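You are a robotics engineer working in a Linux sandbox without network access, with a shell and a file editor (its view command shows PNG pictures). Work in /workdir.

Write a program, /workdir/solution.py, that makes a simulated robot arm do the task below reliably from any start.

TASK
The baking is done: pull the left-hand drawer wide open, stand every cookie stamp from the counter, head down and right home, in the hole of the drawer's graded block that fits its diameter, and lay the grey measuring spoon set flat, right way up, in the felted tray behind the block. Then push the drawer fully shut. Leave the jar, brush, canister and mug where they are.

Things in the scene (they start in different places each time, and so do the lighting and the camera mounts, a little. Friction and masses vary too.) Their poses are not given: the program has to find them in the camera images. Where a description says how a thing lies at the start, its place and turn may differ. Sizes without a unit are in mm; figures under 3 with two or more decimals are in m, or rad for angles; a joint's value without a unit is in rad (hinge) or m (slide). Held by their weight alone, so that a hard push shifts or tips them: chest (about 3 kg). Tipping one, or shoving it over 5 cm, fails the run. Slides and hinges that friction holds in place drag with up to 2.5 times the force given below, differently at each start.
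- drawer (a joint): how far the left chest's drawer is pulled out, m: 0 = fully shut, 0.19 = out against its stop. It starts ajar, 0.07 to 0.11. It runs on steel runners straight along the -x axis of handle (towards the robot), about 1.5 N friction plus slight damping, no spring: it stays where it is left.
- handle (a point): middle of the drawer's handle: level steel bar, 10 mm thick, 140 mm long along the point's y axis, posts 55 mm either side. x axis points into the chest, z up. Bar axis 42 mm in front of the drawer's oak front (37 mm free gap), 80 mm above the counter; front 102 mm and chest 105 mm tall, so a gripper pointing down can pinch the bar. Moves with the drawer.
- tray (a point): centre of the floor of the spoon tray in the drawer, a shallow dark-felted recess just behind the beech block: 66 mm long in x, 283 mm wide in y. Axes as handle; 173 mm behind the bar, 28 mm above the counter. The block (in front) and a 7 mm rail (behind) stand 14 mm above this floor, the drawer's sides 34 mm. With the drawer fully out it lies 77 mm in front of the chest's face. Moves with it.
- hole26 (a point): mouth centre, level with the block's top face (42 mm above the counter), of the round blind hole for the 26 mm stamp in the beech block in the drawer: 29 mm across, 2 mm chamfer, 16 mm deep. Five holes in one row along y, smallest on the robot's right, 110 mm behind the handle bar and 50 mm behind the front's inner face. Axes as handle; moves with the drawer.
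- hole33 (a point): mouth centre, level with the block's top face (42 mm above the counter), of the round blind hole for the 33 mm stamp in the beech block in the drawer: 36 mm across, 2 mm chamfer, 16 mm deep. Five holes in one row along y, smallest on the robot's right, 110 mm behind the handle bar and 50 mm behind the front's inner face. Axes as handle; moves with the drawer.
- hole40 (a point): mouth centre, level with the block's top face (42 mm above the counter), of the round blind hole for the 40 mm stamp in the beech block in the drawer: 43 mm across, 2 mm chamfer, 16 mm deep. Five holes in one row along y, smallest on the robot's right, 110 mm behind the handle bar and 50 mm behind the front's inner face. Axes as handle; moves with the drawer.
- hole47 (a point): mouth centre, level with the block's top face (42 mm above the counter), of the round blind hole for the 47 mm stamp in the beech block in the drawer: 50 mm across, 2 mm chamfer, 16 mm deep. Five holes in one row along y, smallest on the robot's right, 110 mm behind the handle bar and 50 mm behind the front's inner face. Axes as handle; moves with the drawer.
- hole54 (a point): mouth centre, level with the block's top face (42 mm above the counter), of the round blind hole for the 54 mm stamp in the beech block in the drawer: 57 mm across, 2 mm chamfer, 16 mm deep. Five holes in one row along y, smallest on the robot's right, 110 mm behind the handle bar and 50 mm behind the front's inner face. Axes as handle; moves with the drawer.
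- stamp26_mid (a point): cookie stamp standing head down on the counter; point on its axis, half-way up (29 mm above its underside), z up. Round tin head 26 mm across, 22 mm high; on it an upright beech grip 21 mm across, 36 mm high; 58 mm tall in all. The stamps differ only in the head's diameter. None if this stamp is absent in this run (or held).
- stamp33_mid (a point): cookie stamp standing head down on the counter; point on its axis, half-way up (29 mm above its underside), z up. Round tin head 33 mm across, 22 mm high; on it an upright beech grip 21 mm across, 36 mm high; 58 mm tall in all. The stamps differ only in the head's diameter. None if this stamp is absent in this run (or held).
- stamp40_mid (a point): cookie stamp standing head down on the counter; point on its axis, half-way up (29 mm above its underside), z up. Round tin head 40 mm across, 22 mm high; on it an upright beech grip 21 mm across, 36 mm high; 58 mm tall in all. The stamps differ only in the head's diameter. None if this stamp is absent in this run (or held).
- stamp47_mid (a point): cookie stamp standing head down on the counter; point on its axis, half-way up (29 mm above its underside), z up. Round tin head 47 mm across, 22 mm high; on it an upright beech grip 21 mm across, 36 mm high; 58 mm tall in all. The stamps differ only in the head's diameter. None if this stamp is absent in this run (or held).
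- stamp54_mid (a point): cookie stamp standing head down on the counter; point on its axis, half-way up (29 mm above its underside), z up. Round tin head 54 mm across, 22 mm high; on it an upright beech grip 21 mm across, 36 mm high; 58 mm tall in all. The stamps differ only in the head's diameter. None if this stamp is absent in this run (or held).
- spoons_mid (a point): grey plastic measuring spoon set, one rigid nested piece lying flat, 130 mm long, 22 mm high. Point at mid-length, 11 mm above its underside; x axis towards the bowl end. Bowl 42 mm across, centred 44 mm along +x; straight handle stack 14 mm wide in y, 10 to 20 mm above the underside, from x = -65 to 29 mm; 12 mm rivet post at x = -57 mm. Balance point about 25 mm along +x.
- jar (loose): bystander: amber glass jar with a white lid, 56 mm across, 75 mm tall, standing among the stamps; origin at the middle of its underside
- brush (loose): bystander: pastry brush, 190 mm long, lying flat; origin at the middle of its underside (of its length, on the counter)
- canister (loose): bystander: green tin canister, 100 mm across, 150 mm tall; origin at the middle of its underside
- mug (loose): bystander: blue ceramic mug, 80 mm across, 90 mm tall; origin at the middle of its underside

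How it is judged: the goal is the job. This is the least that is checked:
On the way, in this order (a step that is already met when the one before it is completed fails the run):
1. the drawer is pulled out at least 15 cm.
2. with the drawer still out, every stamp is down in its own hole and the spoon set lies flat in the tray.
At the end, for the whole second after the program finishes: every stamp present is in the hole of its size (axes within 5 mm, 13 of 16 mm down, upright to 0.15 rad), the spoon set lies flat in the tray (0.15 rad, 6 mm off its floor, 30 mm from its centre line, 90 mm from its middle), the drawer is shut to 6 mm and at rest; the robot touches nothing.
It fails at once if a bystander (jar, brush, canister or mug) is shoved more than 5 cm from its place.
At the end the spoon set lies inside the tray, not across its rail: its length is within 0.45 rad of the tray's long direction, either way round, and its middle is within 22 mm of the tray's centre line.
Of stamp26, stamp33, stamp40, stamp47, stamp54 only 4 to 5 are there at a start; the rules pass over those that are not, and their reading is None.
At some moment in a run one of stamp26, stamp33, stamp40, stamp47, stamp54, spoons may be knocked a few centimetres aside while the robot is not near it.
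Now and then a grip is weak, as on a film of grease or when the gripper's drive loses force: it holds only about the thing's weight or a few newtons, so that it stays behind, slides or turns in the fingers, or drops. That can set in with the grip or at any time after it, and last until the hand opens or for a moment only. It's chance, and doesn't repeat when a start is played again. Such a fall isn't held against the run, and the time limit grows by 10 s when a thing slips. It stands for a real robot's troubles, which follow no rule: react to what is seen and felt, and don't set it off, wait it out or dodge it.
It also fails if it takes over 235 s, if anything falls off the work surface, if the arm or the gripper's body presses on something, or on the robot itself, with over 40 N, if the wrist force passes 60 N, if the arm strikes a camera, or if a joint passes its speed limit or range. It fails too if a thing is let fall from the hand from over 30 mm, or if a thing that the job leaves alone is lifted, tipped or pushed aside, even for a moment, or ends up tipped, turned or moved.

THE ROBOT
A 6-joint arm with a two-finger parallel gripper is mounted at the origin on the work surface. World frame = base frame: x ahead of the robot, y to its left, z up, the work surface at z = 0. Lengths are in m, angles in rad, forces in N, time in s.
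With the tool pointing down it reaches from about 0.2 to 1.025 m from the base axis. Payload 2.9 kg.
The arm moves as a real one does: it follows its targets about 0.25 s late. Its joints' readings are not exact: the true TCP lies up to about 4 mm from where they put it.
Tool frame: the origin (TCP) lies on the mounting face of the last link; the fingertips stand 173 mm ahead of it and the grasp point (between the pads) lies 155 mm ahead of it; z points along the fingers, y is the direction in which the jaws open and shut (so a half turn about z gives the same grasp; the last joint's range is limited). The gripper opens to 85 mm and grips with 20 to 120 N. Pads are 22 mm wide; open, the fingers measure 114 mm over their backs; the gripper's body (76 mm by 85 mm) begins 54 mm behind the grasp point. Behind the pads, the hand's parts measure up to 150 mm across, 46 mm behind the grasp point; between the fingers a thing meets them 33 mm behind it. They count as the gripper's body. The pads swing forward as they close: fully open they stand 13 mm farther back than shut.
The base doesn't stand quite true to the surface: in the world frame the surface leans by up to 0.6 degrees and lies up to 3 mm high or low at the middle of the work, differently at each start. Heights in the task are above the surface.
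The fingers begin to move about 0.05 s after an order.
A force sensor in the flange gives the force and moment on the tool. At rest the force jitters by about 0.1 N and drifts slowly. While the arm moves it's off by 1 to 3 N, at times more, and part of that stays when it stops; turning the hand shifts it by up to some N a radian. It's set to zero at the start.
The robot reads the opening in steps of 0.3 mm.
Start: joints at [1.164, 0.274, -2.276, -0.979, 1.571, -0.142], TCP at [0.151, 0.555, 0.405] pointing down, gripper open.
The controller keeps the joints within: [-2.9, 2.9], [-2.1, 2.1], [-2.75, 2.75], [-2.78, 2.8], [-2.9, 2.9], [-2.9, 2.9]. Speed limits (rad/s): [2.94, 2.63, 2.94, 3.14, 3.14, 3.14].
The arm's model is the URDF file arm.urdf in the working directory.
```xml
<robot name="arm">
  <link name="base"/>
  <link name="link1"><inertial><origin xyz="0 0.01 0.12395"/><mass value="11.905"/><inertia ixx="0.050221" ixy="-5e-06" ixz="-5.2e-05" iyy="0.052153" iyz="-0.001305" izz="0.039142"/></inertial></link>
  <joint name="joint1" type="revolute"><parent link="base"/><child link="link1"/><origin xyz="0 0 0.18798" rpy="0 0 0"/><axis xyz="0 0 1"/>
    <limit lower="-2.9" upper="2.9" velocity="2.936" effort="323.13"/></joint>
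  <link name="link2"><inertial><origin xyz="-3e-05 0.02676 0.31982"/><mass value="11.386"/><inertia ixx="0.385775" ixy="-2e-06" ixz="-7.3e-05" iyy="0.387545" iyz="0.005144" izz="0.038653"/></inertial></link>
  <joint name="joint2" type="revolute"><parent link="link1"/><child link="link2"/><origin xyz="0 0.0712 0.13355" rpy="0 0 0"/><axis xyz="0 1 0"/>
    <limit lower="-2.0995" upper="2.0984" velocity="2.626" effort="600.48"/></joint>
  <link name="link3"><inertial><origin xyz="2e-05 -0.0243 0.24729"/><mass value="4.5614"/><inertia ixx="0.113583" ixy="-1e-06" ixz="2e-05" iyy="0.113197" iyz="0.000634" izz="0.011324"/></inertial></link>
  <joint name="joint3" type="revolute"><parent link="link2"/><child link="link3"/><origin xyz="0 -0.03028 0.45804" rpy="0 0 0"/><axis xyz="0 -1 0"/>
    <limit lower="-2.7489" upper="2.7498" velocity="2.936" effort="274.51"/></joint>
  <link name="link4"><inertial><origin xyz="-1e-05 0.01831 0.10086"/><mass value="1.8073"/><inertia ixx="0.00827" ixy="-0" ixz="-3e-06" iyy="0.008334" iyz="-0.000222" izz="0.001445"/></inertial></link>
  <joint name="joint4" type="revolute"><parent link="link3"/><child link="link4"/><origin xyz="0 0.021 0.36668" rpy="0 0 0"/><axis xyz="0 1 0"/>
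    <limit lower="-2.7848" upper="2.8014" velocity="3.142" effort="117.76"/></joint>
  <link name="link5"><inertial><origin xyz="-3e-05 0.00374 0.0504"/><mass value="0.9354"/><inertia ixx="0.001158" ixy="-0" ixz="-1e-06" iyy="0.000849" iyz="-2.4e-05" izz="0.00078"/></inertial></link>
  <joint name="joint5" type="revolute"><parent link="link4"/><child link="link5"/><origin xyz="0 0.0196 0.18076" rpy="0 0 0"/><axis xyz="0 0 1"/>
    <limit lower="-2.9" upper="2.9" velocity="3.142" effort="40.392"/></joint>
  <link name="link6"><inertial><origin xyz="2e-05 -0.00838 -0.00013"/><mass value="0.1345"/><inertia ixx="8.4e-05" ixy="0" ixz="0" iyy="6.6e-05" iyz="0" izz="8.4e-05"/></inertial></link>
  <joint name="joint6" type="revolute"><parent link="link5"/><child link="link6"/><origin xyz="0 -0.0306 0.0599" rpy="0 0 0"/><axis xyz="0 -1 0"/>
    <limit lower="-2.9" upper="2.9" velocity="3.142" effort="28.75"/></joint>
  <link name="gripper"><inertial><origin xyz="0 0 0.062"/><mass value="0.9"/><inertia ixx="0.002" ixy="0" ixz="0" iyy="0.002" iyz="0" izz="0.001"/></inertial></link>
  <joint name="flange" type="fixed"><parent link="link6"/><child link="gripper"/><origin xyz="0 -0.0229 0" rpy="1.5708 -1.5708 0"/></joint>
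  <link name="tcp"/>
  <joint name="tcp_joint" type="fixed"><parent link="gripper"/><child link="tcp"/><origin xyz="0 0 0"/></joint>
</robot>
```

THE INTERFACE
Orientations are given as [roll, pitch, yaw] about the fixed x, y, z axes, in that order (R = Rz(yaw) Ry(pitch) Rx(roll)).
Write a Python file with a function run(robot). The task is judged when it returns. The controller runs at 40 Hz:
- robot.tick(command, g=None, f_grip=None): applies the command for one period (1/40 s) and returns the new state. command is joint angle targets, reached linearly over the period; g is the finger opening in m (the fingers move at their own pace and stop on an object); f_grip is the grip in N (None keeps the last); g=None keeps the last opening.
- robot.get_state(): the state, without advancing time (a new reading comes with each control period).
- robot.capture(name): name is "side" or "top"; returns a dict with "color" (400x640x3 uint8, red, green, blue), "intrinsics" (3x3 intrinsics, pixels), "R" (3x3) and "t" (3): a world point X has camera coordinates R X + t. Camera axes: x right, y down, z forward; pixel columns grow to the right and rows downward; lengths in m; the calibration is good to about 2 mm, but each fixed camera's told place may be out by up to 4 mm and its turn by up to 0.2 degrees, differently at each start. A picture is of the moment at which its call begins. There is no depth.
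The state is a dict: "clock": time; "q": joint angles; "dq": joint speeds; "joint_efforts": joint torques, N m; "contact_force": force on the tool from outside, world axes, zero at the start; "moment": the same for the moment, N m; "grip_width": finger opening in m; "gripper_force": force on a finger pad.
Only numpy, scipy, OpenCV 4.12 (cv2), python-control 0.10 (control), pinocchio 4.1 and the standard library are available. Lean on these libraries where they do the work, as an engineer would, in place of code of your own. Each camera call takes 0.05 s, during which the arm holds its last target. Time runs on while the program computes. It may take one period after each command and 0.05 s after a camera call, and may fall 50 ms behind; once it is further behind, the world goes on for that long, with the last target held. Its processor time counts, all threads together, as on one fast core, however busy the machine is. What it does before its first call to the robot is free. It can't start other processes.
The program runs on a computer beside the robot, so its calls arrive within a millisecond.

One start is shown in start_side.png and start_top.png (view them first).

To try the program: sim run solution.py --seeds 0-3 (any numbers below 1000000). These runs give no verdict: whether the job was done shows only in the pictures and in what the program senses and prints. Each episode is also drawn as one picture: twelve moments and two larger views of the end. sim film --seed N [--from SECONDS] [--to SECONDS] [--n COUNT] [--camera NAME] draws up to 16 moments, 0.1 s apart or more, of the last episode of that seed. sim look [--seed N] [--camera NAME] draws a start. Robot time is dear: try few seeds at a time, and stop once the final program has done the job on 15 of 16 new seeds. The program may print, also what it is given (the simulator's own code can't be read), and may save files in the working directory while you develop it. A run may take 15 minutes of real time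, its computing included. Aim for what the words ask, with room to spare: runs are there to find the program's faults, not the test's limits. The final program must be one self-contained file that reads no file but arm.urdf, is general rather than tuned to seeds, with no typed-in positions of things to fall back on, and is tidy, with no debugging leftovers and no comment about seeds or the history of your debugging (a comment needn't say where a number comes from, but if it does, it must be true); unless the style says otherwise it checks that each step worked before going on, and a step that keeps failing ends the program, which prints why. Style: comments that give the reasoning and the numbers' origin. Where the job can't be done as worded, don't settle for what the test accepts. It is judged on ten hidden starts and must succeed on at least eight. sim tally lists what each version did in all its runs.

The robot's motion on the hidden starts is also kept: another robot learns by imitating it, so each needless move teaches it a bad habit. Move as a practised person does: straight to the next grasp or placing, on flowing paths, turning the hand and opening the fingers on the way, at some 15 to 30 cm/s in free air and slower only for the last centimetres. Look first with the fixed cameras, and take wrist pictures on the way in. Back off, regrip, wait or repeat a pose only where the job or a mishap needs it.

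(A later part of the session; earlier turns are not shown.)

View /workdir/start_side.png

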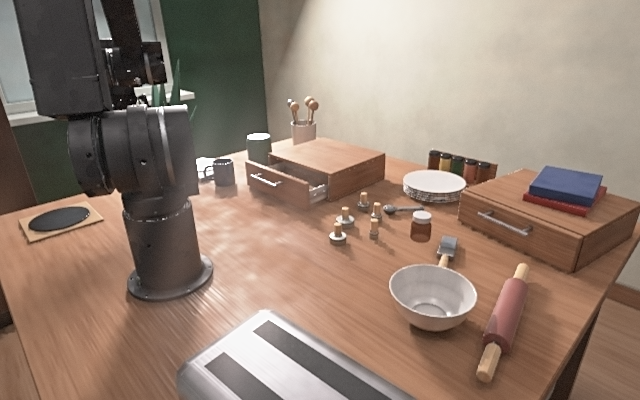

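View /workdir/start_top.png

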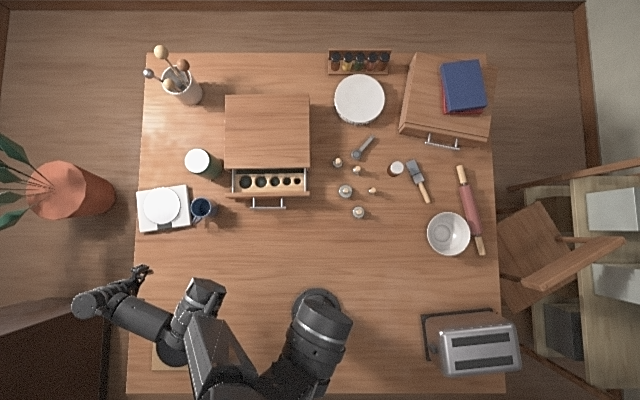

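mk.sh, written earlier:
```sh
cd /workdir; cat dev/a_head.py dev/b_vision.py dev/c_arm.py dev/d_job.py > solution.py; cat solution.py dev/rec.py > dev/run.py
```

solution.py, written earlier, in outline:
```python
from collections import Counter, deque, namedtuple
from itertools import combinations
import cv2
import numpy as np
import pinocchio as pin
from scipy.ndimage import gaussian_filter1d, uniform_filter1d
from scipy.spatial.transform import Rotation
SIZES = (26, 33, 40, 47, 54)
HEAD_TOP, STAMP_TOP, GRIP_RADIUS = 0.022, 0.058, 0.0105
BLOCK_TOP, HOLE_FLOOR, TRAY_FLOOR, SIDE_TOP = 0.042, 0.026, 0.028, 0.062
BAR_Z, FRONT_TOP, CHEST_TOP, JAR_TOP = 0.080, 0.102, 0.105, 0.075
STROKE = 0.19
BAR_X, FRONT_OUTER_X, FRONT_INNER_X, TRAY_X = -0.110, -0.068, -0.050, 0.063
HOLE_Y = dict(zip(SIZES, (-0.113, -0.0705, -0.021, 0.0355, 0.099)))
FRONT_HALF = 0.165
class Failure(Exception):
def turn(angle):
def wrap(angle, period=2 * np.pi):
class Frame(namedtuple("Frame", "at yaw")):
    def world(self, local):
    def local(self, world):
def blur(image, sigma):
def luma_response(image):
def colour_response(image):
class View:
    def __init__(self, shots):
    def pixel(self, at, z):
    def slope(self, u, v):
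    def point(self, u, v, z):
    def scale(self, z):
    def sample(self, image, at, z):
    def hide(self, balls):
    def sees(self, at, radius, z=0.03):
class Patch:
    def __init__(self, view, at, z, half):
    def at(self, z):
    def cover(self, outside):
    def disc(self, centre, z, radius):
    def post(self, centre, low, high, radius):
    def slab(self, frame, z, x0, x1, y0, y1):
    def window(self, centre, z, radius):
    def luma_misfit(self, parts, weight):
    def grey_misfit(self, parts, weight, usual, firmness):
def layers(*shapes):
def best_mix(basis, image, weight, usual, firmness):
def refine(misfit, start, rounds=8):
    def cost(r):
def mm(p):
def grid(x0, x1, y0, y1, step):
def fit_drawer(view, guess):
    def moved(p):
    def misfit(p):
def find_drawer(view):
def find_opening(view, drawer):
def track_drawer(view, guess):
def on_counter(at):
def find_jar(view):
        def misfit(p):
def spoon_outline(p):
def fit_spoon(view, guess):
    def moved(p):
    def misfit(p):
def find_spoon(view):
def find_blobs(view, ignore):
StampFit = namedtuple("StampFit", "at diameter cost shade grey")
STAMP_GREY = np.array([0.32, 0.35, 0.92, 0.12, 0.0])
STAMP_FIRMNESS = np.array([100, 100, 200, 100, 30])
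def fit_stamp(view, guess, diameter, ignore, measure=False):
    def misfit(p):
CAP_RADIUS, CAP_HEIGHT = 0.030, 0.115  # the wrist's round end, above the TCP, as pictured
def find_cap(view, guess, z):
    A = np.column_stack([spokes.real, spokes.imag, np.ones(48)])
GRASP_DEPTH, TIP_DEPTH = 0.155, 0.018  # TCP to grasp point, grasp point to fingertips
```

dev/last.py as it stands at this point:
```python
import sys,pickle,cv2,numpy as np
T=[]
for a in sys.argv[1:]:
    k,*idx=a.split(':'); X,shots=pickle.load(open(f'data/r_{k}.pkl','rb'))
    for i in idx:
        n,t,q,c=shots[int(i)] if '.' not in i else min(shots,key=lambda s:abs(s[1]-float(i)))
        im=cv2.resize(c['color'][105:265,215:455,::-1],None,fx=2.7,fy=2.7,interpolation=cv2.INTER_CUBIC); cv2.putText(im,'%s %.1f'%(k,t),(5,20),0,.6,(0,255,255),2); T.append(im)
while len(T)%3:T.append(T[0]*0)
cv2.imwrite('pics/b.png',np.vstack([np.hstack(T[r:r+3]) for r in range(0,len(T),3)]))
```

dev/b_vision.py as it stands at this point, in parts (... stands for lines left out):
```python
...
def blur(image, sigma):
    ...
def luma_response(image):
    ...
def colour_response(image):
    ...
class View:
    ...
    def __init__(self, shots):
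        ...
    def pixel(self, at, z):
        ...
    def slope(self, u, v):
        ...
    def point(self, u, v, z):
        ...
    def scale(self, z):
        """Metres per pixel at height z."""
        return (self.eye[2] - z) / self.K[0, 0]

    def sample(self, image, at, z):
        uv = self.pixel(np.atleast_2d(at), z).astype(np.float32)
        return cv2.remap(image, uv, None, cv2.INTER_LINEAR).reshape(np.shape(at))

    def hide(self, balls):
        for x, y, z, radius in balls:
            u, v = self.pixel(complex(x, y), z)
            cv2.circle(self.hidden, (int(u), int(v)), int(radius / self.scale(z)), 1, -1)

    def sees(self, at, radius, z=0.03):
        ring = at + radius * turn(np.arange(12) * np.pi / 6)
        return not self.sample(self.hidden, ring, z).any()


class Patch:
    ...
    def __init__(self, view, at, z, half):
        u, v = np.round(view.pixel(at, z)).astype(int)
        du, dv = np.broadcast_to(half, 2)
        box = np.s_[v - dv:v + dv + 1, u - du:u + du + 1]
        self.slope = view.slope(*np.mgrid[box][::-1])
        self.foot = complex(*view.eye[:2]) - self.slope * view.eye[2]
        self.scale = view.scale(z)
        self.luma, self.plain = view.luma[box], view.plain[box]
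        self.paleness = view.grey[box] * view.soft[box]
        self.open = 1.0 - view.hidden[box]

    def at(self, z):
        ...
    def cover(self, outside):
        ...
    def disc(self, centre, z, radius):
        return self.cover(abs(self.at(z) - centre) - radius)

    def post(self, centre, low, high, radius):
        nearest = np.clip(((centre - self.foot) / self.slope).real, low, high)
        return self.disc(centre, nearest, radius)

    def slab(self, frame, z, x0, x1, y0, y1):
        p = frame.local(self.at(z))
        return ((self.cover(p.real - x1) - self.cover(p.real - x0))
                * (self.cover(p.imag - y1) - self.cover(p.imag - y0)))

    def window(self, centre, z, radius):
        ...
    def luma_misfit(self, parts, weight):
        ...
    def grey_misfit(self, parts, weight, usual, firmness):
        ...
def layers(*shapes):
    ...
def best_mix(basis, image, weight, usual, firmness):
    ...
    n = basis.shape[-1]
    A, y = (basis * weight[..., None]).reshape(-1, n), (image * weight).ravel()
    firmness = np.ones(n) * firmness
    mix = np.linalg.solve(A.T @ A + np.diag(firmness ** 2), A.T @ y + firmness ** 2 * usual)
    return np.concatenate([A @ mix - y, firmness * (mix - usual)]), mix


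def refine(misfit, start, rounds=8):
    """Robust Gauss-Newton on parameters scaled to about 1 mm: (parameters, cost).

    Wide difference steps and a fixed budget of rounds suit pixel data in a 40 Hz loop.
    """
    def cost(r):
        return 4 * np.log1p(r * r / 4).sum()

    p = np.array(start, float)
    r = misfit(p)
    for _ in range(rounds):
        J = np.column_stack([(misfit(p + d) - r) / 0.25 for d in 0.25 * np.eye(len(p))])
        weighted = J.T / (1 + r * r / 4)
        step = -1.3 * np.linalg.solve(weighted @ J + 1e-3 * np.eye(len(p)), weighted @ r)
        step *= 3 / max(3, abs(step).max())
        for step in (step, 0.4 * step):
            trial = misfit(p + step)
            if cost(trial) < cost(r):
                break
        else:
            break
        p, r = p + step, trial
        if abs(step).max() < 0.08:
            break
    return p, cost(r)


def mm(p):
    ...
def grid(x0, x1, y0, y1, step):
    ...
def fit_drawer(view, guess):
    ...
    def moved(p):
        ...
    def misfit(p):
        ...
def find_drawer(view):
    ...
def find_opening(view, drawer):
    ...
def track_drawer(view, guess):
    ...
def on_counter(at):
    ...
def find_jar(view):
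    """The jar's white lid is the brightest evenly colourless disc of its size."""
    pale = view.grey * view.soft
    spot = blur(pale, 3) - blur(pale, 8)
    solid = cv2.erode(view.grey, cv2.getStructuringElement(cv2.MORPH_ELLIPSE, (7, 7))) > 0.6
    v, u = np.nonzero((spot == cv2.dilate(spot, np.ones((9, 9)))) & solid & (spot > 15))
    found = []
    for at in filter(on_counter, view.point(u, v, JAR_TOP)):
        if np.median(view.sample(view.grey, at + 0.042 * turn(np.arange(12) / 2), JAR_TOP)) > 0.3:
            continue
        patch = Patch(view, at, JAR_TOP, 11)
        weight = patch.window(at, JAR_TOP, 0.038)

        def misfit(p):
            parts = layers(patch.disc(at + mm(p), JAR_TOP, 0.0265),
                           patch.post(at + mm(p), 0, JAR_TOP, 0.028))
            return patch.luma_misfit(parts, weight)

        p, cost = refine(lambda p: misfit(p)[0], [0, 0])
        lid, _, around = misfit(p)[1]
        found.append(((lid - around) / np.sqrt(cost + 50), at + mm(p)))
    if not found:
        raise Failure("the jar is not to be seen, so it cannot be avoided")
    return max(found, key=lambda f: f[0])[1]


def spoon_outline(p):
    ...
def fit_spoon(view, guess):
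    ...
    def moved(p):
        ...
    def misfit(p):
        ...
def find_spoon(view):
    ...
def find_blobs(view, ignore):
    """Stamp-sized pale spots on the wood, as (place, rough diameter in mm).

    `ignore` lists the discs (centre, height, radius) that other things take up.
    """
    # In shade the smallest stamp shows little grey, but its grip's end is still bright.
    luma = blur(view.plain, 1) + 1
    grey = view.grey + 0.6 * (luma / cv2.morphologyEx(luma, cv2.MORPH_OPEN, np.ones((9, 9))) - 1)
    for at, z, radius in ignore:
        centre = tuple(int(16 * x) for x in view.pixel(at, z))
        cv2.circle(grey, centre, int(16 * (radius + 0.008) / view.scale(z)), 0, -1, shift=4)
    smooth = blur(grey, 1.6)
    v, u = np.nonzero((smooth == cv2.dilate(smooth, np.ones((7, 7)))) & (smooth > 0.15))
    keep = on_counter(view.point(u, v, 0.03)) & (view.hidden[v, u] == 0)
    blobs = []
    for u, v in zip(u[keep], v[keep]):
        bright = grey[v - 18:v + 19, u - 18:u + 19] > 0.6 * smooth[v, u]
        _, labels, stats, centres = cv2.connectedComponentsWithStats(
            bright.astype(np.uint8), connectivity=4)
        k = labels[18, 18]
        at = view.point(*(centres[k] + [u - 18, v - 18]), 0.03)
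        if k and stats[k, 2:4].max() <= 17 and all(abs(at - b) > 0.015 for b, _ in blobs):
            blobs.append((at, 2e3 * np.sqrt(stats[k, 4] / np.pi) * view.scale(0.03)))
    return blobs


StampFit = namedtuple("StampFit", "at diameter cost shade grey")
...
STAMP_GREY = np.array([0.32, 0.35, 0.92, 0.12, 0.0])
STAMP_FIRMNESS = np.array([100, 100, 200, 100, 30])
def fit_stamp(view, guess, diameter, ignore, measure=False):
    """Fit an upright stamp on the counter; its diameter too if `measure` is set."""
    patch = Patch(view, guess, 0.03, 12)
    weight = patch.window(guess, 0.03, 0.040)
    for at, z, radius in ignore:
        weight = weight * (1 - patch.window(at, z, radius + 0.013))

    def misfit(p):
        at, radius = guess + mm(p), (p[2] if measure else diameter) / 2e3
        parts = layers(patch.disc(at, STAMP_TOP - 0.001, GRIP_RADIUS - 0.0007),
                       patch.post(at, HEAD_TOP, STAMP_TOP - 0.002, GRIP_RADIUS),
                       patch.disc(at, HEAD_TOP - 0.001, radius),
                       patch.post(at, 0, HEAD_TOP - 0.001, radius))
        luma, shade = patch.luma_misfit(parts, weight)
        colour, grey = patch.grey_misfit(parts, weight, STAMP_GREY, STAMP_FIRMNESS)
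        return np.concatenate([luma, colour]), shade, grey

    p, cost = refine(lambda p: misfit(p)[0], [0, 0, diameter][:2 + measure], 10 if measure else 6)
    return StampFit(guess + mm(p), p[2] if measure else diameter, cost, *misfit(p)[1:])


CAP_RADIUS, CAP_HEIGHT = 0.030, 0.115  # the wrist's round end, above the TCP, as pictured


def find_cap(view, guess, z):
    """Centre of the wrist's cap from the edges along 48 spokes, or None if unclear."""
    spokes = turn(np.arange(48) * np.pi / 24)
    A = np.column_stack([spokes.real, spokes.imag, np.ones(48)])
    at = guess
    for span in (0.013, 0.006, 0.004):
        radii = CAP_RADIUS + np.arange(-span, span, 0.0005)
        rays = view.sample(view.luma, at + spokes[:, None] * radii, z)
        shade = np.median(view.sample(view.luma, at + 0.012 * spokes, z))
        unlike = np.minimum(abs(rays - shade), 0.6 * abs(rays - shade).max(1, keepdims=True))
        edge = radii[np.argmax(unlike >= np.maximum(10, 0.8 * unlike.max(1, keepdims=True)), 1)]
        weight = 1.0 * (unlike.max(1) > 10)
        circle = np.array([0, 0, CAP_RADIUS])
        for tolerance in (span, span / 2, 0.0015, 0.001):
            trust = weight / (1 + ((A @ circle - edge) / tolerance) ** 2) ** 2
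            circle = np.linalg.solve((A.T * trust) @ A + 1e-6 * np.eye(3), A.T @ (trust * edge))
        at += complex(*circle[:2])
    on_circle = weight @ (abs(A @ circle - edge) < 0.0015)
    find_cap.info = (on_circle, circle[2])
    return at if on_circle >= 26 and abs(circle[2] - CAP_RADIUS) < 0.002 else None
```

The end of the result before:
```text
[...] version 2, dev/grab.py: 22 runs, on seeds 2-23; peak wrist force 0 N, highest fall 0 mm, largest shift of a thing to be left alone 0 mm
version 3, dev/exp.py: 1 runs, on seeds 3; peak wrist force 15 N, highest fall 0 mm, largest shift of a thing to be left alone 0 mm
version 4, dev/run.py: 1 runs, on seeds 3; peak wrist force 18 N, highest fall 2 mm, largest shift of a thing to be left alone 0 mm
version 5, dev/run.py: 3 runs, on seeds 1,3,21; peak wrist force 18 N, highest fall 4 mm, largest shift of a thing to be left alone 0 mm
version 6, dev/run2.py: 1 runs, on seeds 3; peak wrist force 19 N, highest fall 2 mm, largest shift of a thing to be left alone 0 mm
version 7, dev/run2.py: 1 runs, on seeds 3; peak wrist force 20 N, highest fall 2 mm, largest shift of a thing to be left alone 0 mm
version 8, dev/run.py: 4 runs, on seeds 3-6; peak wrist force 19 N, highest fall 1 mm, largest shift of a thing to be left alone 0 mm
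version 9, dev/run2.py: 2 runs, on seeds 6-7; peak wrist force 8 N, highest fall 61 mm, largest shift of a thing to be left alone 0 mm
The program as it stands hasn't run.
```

```bash
cd /workdir && sed -n 330,358p dev/d_job.py; python3 -c "
import pickle
for k in (984838,485261):
    X,s=pickle.load(open(f'data/r_{k}.pkl','rb')); print(k,[round(a[1],1) for a in s])
"
```

View /workdir/pics/film_37_6.png

```text
            return make_pose(at + 0.007 * lean * axis, BAR_Z + TIP_DEPTH - 0.011, yaw, lean * axis)

        grips = ([(0, lean) for lean in np.arange(0, 0.13, 0.03)]
                 + [(0.03, lean) for lean in np.arange(0.12, 0.225, 0.025)])
        side, pull, lean = next((side, pull, lean)
                                for pull in np.arange(STROKE - 0.004 - scene.drawn, -1, -0.005)
                                for side, lean in grips if reachable(on_bar(side, pull, lean)))
        first_lean = 0 if reachable(on_bar(side, 0, 0)) else lean / 2
        goal = on_bar(side, 0, first_lean)

        def glance():
            self.look()
            return place_of(on_bar(side, 0, first_lean) - goal)

        if self.reach(goal, 0.028, self.guard(0.03, 5), creep=(0.012, 0.06), glance=(0.11, glance)):
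            self.shift(0j, 0.04)
            return
        arm.opening = 0.0115
        arm.wait(0.1)
        self.look()
        arm.follow(line(arm.pose, on_bar(side, pull + 0.001, lean)), 0.15, (0.006, 0.03),
                   lambda left: abs(sideways(arm.wrench(1, 2))) > 10 and left < pull - 0.01,
                   acceleration=0.25)
        bar = place_of(arm.pose) - self.to_arm(drawer.at) + drawer.at
        scene.drawer = Frame(drawer.world(drawer.local(bar).real - BAR_X), drawer.yaw)
        arm.release(0.018)
        self.say(f"drawer drawn out {scene.drawn * 1e3:.0f} mm")

    def slide_front(self, distance, glance=None):
984838 [0.0, 0.0, 0.0, 2.0, 3.0, 4.5, 7.0, 8.2, 10.0, 13.2, 16.7, 16.7, 17.1, 18.4, 21.1, 21.7, 25.4, 28.9, 28.9, 30.3, 31.6, 33.4, 36.7, 40.2, 40.2, 42.4, 43.7, 45.6, 46.1, 49.4, 52.9, 52.9, 54.8, 56.1, 57.7, 58.5, 61.7, 65.2, 65.2, 67.2, 68.6, 70.9, 74.2, 77.7]
485261 [0.0, 0.0, 0.0, 2.1, 3.1, 4.5, 6.8, 8.0, 9.9, 12.8, 16.3, 16.3, 20.4, 23.9, 23.9, 24.5, 25.7, 28.5, 29.1, 33.0, 36.5, 36.5, 40.5, 44.0, 44.0, 48.1, 51.6, 51.6, 53.0, 54.4, 56.4, 60.0, 63.5]
```

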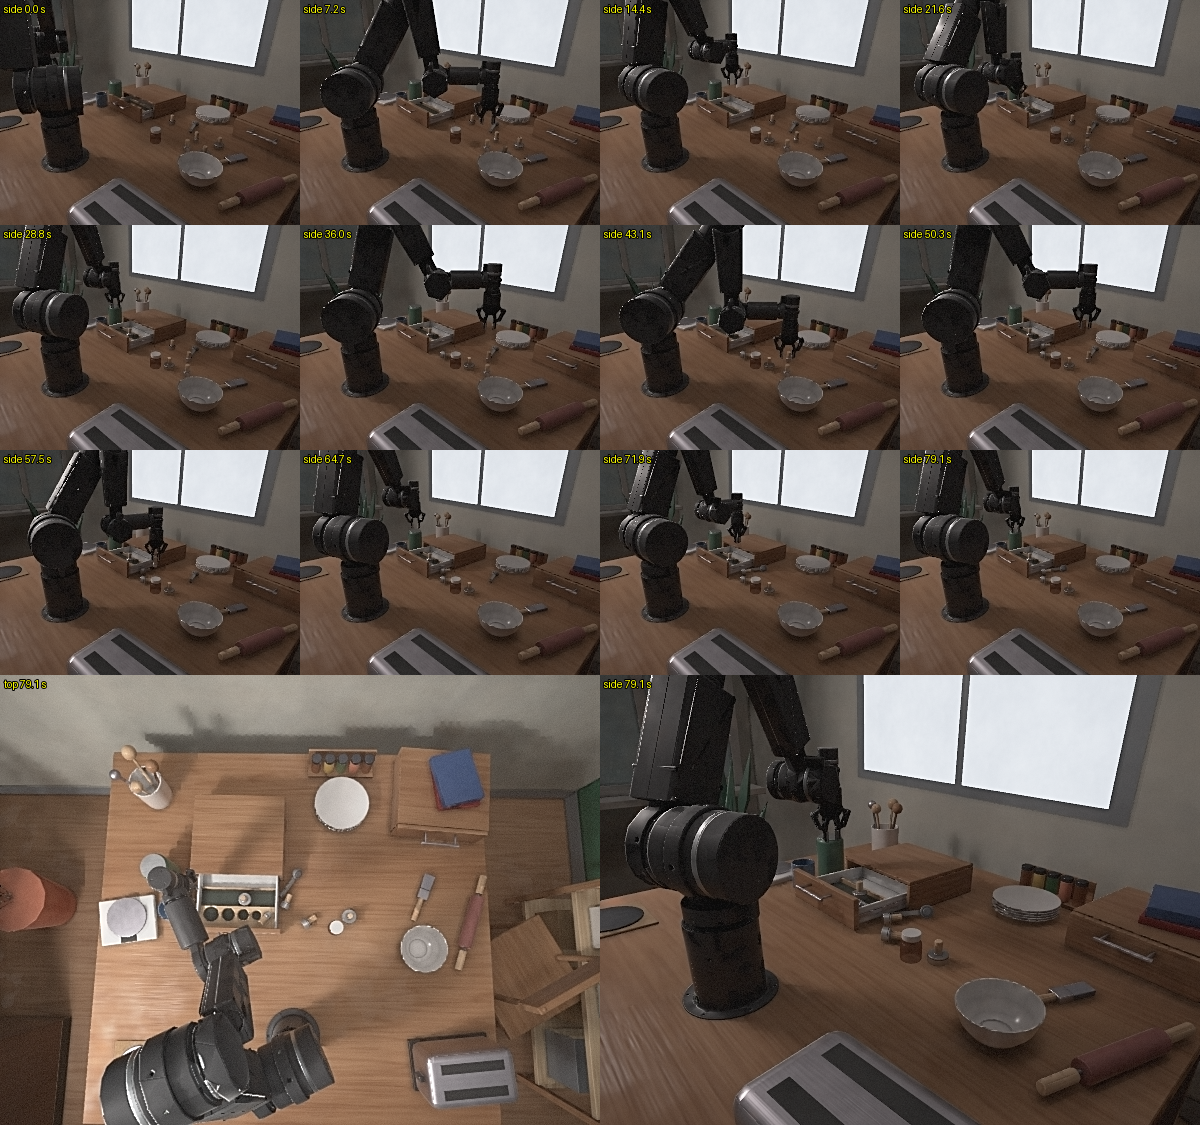

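```bash
cd /workdir && python3 dev/last.py 984838:5:13.2:16.7:28.9:40.2:52.9:65.2:74.2:77.7 485261:5:12.8:16.3:33.0:36.5:63.5
```

View /workdir/pics/b.png

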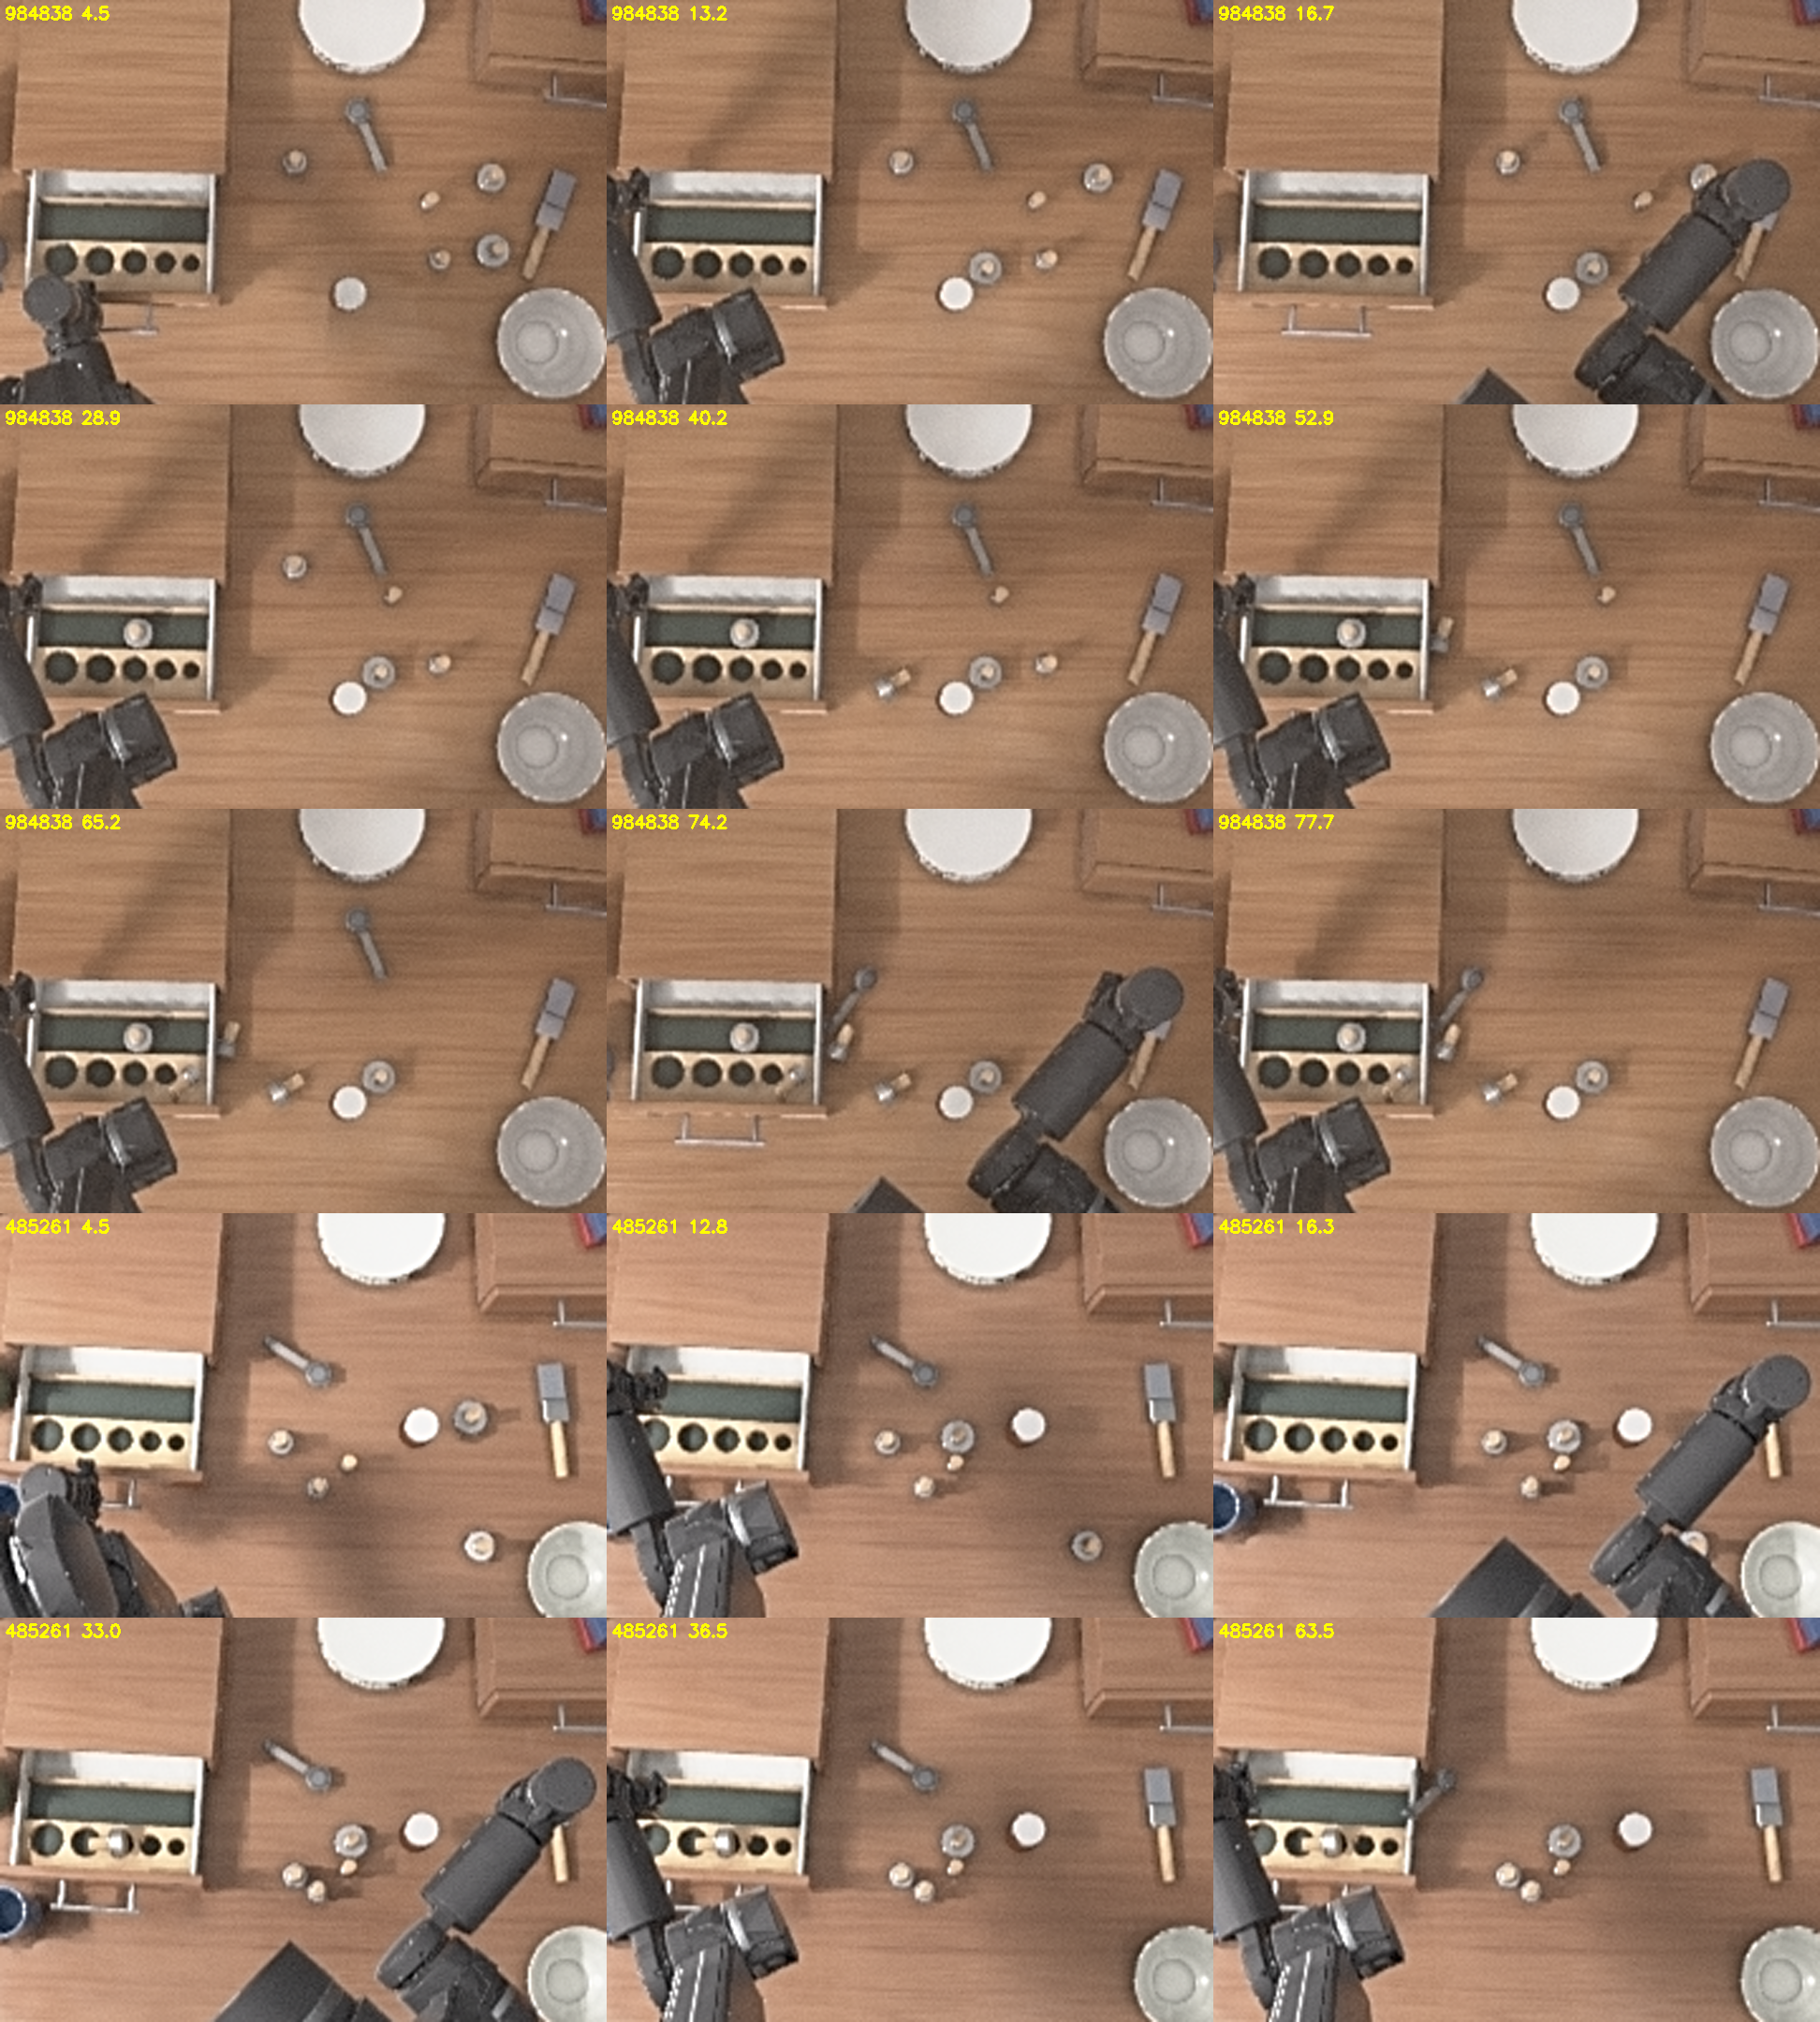

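```bash
cd /workdir && cp -r dev dev_bak1 && python3 - <<'EOF'
import re
p='dev/b_vision.py'; s=open(p).read()
s=s.replace("""        box = np.s_[v - dv:v + dv + 1, u - du:u + du + 1]
        self.slope""","""        self.box = box = np.s_[v - dv:v + dv + 1, u - du:u + du + 1]
        self.slope""")
s=s.replace('''    def slab(self, frame''','''    def rod(self, end, axis, length, radius):
        """A cylinder at any slant: an ellipse swept along the image of its axis."""
        slope = self.slope.flat[self.slope.size // 2]
        run = complex(*axis[:2]) - slope * axis[2] + 1e-9
        p = (self.at(end[2]) - complex(*end[:2])) * abs(run) / run
        depth = max(0.002, radius * abs(axis @ [slope.real, slope.imag, 1]) / np.hypot(1, abs(slope)))
        x, y = (p.real - np.clip(p.real, 0, length * abs(run))) / depth, p.imag / radius + 1e-9
        return self.cover((np.hypot(x, y) - 1) * np.hypot(x, y) / np.hypot(x / depth, y / radius))

    def slab(self, frame''')
s=s.replace('''    def hide(self, balls):
        for x, y, z, radius in balls:
            u, v = self.pixel(complex(x, y), z)
            cv2.circle(self.hidden, (int(u), int(v)), int(radius / self.scale(z)), 1, -1)
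''','''    def paint(self, image, discs, margin, value):
        """Fill discs (centre, height, radius), grown by a margin, in an image."""
        for at, z, radius in discs:
            centre = tuple(int(16 * x) for x in self.pixel(at, z))
            cv2.circle(image, centre, int(16 * (radius + margin) / self.scale(z)), value, -1, shift=4)
        return image

    def hide(self, balls):
        self.paint(self.hidden, [(complex(x, y), z, radius) for x, y, z, radius in balls], -0.002, 1)
''')
s=s.replace('''    for at, z, radius in ignore:
        centre = tuple(int(16 * x) for x in view.pixel(at, z))
        cv2.circle(grey, centre, int(16 * (radius + 0.008) / view.scale(z)), 0, -1, shift=4)
    smooth = blur(grey, 1.6)
''','''    smooth = blur(view.paint(grey, ignore, 0.008, 0), 1.6)
''')
s=s.replace('''def refine(misfit, start, rounds=8):
    """Robust Gauss-Newton on parameters scaled to about 1 mm: (parameters, cost).

    Wide difference steps and a fixed budget of rounds suit pixel data in a 40 Hz loop.
    """
    def cost(r):
        return 4 * np.log1p(r * r / 4).sum()

''','''def cost(residuals):
    """Cauchy's loss, so that glints and stray shadows count for little."""
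    return 4 * np.log1p(residuals ** 2 / 4).sum()


def refine(misfit, start, rounds=8):
    """Robust Gauss-Newton on parameters scaled to about 1 mm: (parameters, cost).

    Wide difference steps and a fixed budget of rounds suit pixel data in a 40 Hz loop.
    """
''')
s=s.replace("""        p, cost = refine(lambda p: misfit(p)[0], [0, 0])
        lid, _, around = misfit(p)[1]
        found.append(((lid - around) / np.sqrt(cost + 50), at + mm(p)))""","""        p, error = refine(lambda p: misfit(p)[0], [0, 0])
        lid, _, around = misfit(p)[1]
        found.append(((lid - around) / np.sqrt(error + 50), at + mm(p)))""")
s=s.replace("""    p, cost = refine(lambda p: misfit(p)[0], [0, 0, diameter][:2 + measure], 10 if measure else 6)
    return StampFit(guess + mm(p), p[2] if measure else diameter, cost, *misfit(p)[1:])""","""    p, error = refine(lambda p: misfit(p)[0], [0, 0, diameter][:2 + measure], 10 if measure else 6)
    return StampFit(guess + mm(p), p[2] if measure else diameter, error, *misfit(p)[1:])""")
s=s.replace("    find_cap.info = (on_circle, circle[2])\n","")
s=s.replace('''CAP_RADIUS, CAP_HEIGHT''','''class Backdrop:
    """The counter and the open drawer as they look with nothing in or on them."""

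    def __init__(self, view, things):
        self.plain, self.grey = view.plain.copy(), view.grey.copy()
        self.covered = view.paint(np.zeros_like(view.hidden), things, 0.014, 1)

    def renew(self, view, things):
        covered = view.paint(np.zeros_like(view.hidden), things, 0.014, 1)
        for old, new in ((self.plain, view.plain), (self.grey, view.grey), (self.covered, covered)):
            cv2.copyTo(new, 1 - view.hidden, old)

    def lit_like(self, view):
        """Brightness and greyness, with the arm's soft shadows where the view has them."""
        if self.covered.any():  # paint bare wood over the things that stood there
            self.plain = cv2.inpaint(self.plain, self.covered, 3, cv2.INPAINT_NS)
            self.grey[self.covered > 0] = 0
            self.covered[:] = 0
        gain = np.clip(100 * view.plain / (self.plain + 1), 0, 255).astype(np.uint8)
        return self.plain * cv2.medianBlur(gain, 27) / 100, self.grey


class Comparison:
    """Looks for a thing, in any attitude, by what differs from the backdrop."""

    def __init__(self, view, backdrop, ignore):
        self.view = view
        self.plain, self.grey = backdrop.lit_like(view)
        self.weight = view.paint(1 - view.hidden, ignore, 0.005, 0)

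    def changes(self, near):
        """The pixels (u, v) at the three strongest changes within 0.3 m of a place."""
        view = self.view
        change = abs(np.log((view.plain + 20) / (self.plain + 20))) + abs(view.grey - self.grey)
        change = blur(self.weight * np.maximum(change - 0.2, 0), 3)
        v, u = np.nonzero((change == cv2.dilate(change, np.ones((13, 13)))) & (change > 0.04))
        at = view.point(u, v, 0.03)
        order = np.argsort(-change[v, u])
        return [(u[k], v[k]) for k in order if on_counter(at[k]) and abs(at[k] - near) < 0.3][:3]

    def fit(self, at, z, half, draw, greys, starts):
        """Best parameters for the shapes that `draw` makes, and the cost that they save."""
        patch = Patch(self.view, at, z, half)
        weight = self.weight[patch.box]
        tone, tint = (np.dstack([np.ones(weight.shape)] * len(greys) + [image[patch.box]])
                      for image in (self.plain, self.grey))

        def misfit(shapes):
            shares = layers(*shapes)
            return np.concatenate([patch.luma_misfit(shares * tone, weight)[0], patch.grey_misfit(
                shares * tint, weight, np.array([*greys, 1]), 150)[0]])

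        starts = sorted(starts, key=lambda p: cost(misfit(draw(patch, p))))[:3]
        p, error = min((refine(lambda p: misfit(draw(patch, p)), start) for start in starts),
                       key=lambda fit: fit[1])
        return p, cost(misfit([0 * weight] * len(greys))) - error

    def stamp(self, size, at, floor, search=True):
        """A stamp that rests on a given floor near a place: (Astray, cost saved)."""
        def lying(p):
            tilt = 0.05 * complex(p[2], p[3])
            return Astray(size, at + mm(p), floor, min(abs(tilt), np.pi / 2), np.angle(tilt))

        def draw(patch, p):
            stamp = lying(p)
            return (patch.rod(stamp.point(HEAD_TOP), stamp.axis, STAMP_TOP - HEAD_TOP, GRIP_RADIUS),
                    patch.rod(stamp.point(0), stamp.axis, HEAD_TOP, size / 2e3))

        tilts = [0j, *30 * turn(np.arange(12) * np.pi / 6)] if search else [0j]
        shifts = grid(-14, 15, -14, 15, 7).ravel() if search else [0j]
        p, saved = self.fit(at, floor + 0.025, 17 if search else 10, draw, (0.3, 0.8),
                            [(s.real, s.imag, t.real, t.imag) for s in shifts for t in tilts])
        return lying(p), saved

    def spoon(self, at, floor, yaw=None):
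        """The spoon set near a place, at any heading if none is given: (Frame, cost saved)."""
        def lying(p):
            return Frame(at + mm(p), 0.02 * p[2])

        def draw(patch, p):
            return [patch.cover(spoon_outline(lying(p).local(patch.at(floor + 0.018))))]

        yaws = np.arange(24) * np.pi / 12 if yaw is None else [yaw]
        shifts = grid(-44, 30, -5, 6, 5)[::3].ravel() if yaw is None else [0j]
        starts = [((s * turn(y)).real, (s * turn(y)).imag, y / 0.02) for s in shifts for y in yaws]
        p, saved = self.fit(at, floor + 0.018, 32 if yaw is None else 22, draw, (0.95,), starts)
        return lying(p), saved


class Astray(namedtuple("Astray", "size at floor tilt heading")):
    """A stamp, its middle over `at`, whose grip tilts from upright towards `heading`."""

    @property
    def axis(self):
        level = np.sin(self.tilt) * turn(self.heading)
        return np.array([level.real, level.imag, np.cos(self.tilt)])

    def point(self, along):
        """The point on its axis at a distance from the head's underside."""
        foot_z = self.floor + self.size / 2e3 * np.sin(self.tilt)
        level = self.at - STAMP_TOP / 2 * complex(*self.axis[:2])
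        return np.array([level.real, level.imag, foot_z]) + along * self.axis


CAP_RADIUS, CAP_HEIGHT''',1)
open(p,'w').write(s)
EOF
cat > dev/astray.py <<'EOF'
import sys,pickle,time,cv2,numpy as np
sys.path.insert(0,'/workdir'); from solution import *
class Fake:
    def __init__(s,sh): s.sh=sh; s.i=0
    def get_state(s): return dict(q=s.sh[s.i][2],clock=s.sh[s.i][1])
    def capture(s,n): return s.sh[s.i][3]
def load(k):
    X,sh=pickle.load(open(f'data/r_{k}.pkl','rb')); r=Fake(sh); J=Job(r)
    def view(t):
        r.i=t if isinstance(t,int) else int(np.argmin([abs(a[1]-t) for a in sh])); J.arm.state=r.get_state(); return J.look()
    return J,view
def floor(sc,at):
    p=sc.drawer.local(at)
    if abs(p.imag)>.15 or p.real<FRONT_OUTER_X: return 0
    return BLOCK_TOP if p.real<.03 else TRAY_FLOOR
T=[]
def show(v,at,pts,txt):
    u,w=v.pixel(at,.03).round().astype(int); im=cv2.resize(v.rgb[w-30:w+30,u-30:u+30,::-1],None,fx=6,fy=6,interpolation=cv2.INTER_CUBIC)
    for (a,z),c in zip(pts,[(0,0,255),(255,0,0),(0,255,0)]):
        q=(v.pixel(a,z)-[u-30,w-30]+.5)*6; cv2.circle(im,(int(q[0]),int(q[1])),3,c,-1)
    cv2.putText(im,txt,(3,15),0,.45,(0,255,255),1); T.append(im)
if __name__=='__main__':
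  for k,seq in ((984838,[(54,13.2),(47,28.9),(40,40.2),(33,52.9),(26,65.2),(26,74.2),('spoon',77.7)]),(485261,[(54,12.8),(47,33.0),('spoon',63.5)])):
    J,view=load(k); sc=J.scene
    th=lambda: sc.discs()[1:]+[(a,.03,s/2e3) for s,a in sc.standing.items()]
    B=Backdrop(view(0),th())
    sc.drawer=Frame(sc.shut.world(-.186),sc.shut.yaw)
    for i in (5,6,7):
        v=view(i); sc.update(v); B.renew(v,th())
    known={}
    for thing,t in seq:
        v=view(t); v.rgb=J.robot.capture(0)['color']
        if thing=='spoon': sc.spoon=None
        sc.standing.pop(thing,None); known.pop(thing,None)
        sc.update(v)
        t0=time.process_time()
        C=Comparison(v,B,sc.discs()+[(a,.03,s/2e3) for s,a in sc.standing.items()]+sum(known.values(),[]))
        res=[]
        for u,w in C.changes(.5+.05j):
            f=floor(sc,v.point(u,w,.04)); at=v.point(u,w,f+.025)
            res.append(C.spoon(at,f) if thing=='spoon' else C.stamp(thing,at,f))
        print(k,thing,'%.2fs'%(time.process_time()-t0),[(np.round(r.at,3),round(s)) for r,s in res])
        if not res: continue
        r,s=max(res,key=lambda a:a[1])
        if thing=='spoon': show(v,r.at,[(r.world(.044),.02),(r.world(-.06),.02)],'spoon %d'%s)
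        else:
            P=[r.point(x) for x in (0,.058,.044)]; show(v,r.at,[(complex(*p[:2]),p[2]) for p in P],'%d tilt %.2f s %d'%(thing,r.tilt,s))
            known[thing]=[(complex(*p[:2]),p[2],rr) for p,rr in ((r.point(.011),thing/2e3+.003),(r.point(.045),.014))]
  while len(T)%5:T.append(T[0]*0)
  cv2.imwrite('pics/b.png',np.vstack([np.hstack(T[r:r+5]) for r in range(0,len(T),5)]))
EOF
sh dev/mk.sh; OMP_NUM_THREADS=1 python3 dev/astray.py
```

View /workdir/pics/b.png

```text
  0.0 s  stamps [26, 33, 40, 47, 54], measured [26.1 34.1 39.5 47.3 54.7]
984838 54 1.85s [(np.complex128(0.396+0.273j), 3578), (np.complex128(0.441-0.211j), 5003), (np.complex128(0.314-0.122j), 643)]
984838 47 1.42s [(np.complex128(0.394+0.277j), 3498), (np.complex128(0.5+0.185j), 2584), (np.complex128(0.313-0.123j), 526)]
984838 40 1.62s [(np.complex128(0.445+0.314j), 1051), (np.complex128(0.5+0.184j), 2456), (np.complex128(0.423-0.061j), 2348)]
984838 33 1.63s [(np.complex128(0.442+0.333j), 999), (np.complex128(0.423-0.06j), 2415), (np.complex128(0.503+0.037j), 1812)]
984838 26 1.56s [(np.complex128(0.442+0.334j), 958), (np.complex128(0.424+0.11j), 1249), (np.complex128(0.502+0.036j), 1739)]
984838 26 1.78s [(np.complex128(0.498+0.027j), 1780), (np.complex128(0.422+0.103j), 810), (np.complex128(0.308-0.126j), 120)]
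984838 spoon 1.99s [(np.complex128(0.416+0.328j), 1309), (np.complex128(0.567+0.013j), 3763), (np.complex128(0.411+0.098j), 614)]
  0.0 s  stamps [26, 33, 40, 47, 54], measured [22.7 35.3 41.8 48.7 56.8]
485261 54 1.79s [(np.complex128(0.414+0.315j), 1115), (np.complex128(0.51-0.138j), 4186), (np.complex128(0.359-0.189j), -412)]
485261 47 1.82s [(np.complex128(0.492+0.233j), 1426), (np.complex128(0.437-0.06j), 2879), (np.complex128(0.334-0.034j), 272)]
485261 spoon 2.04s [(np.complex128(0.428+0.266j), 2408), (np.complex128(0.576+0.094j), 3137), (np.complex128(0.324-0.218j), -507)]
```

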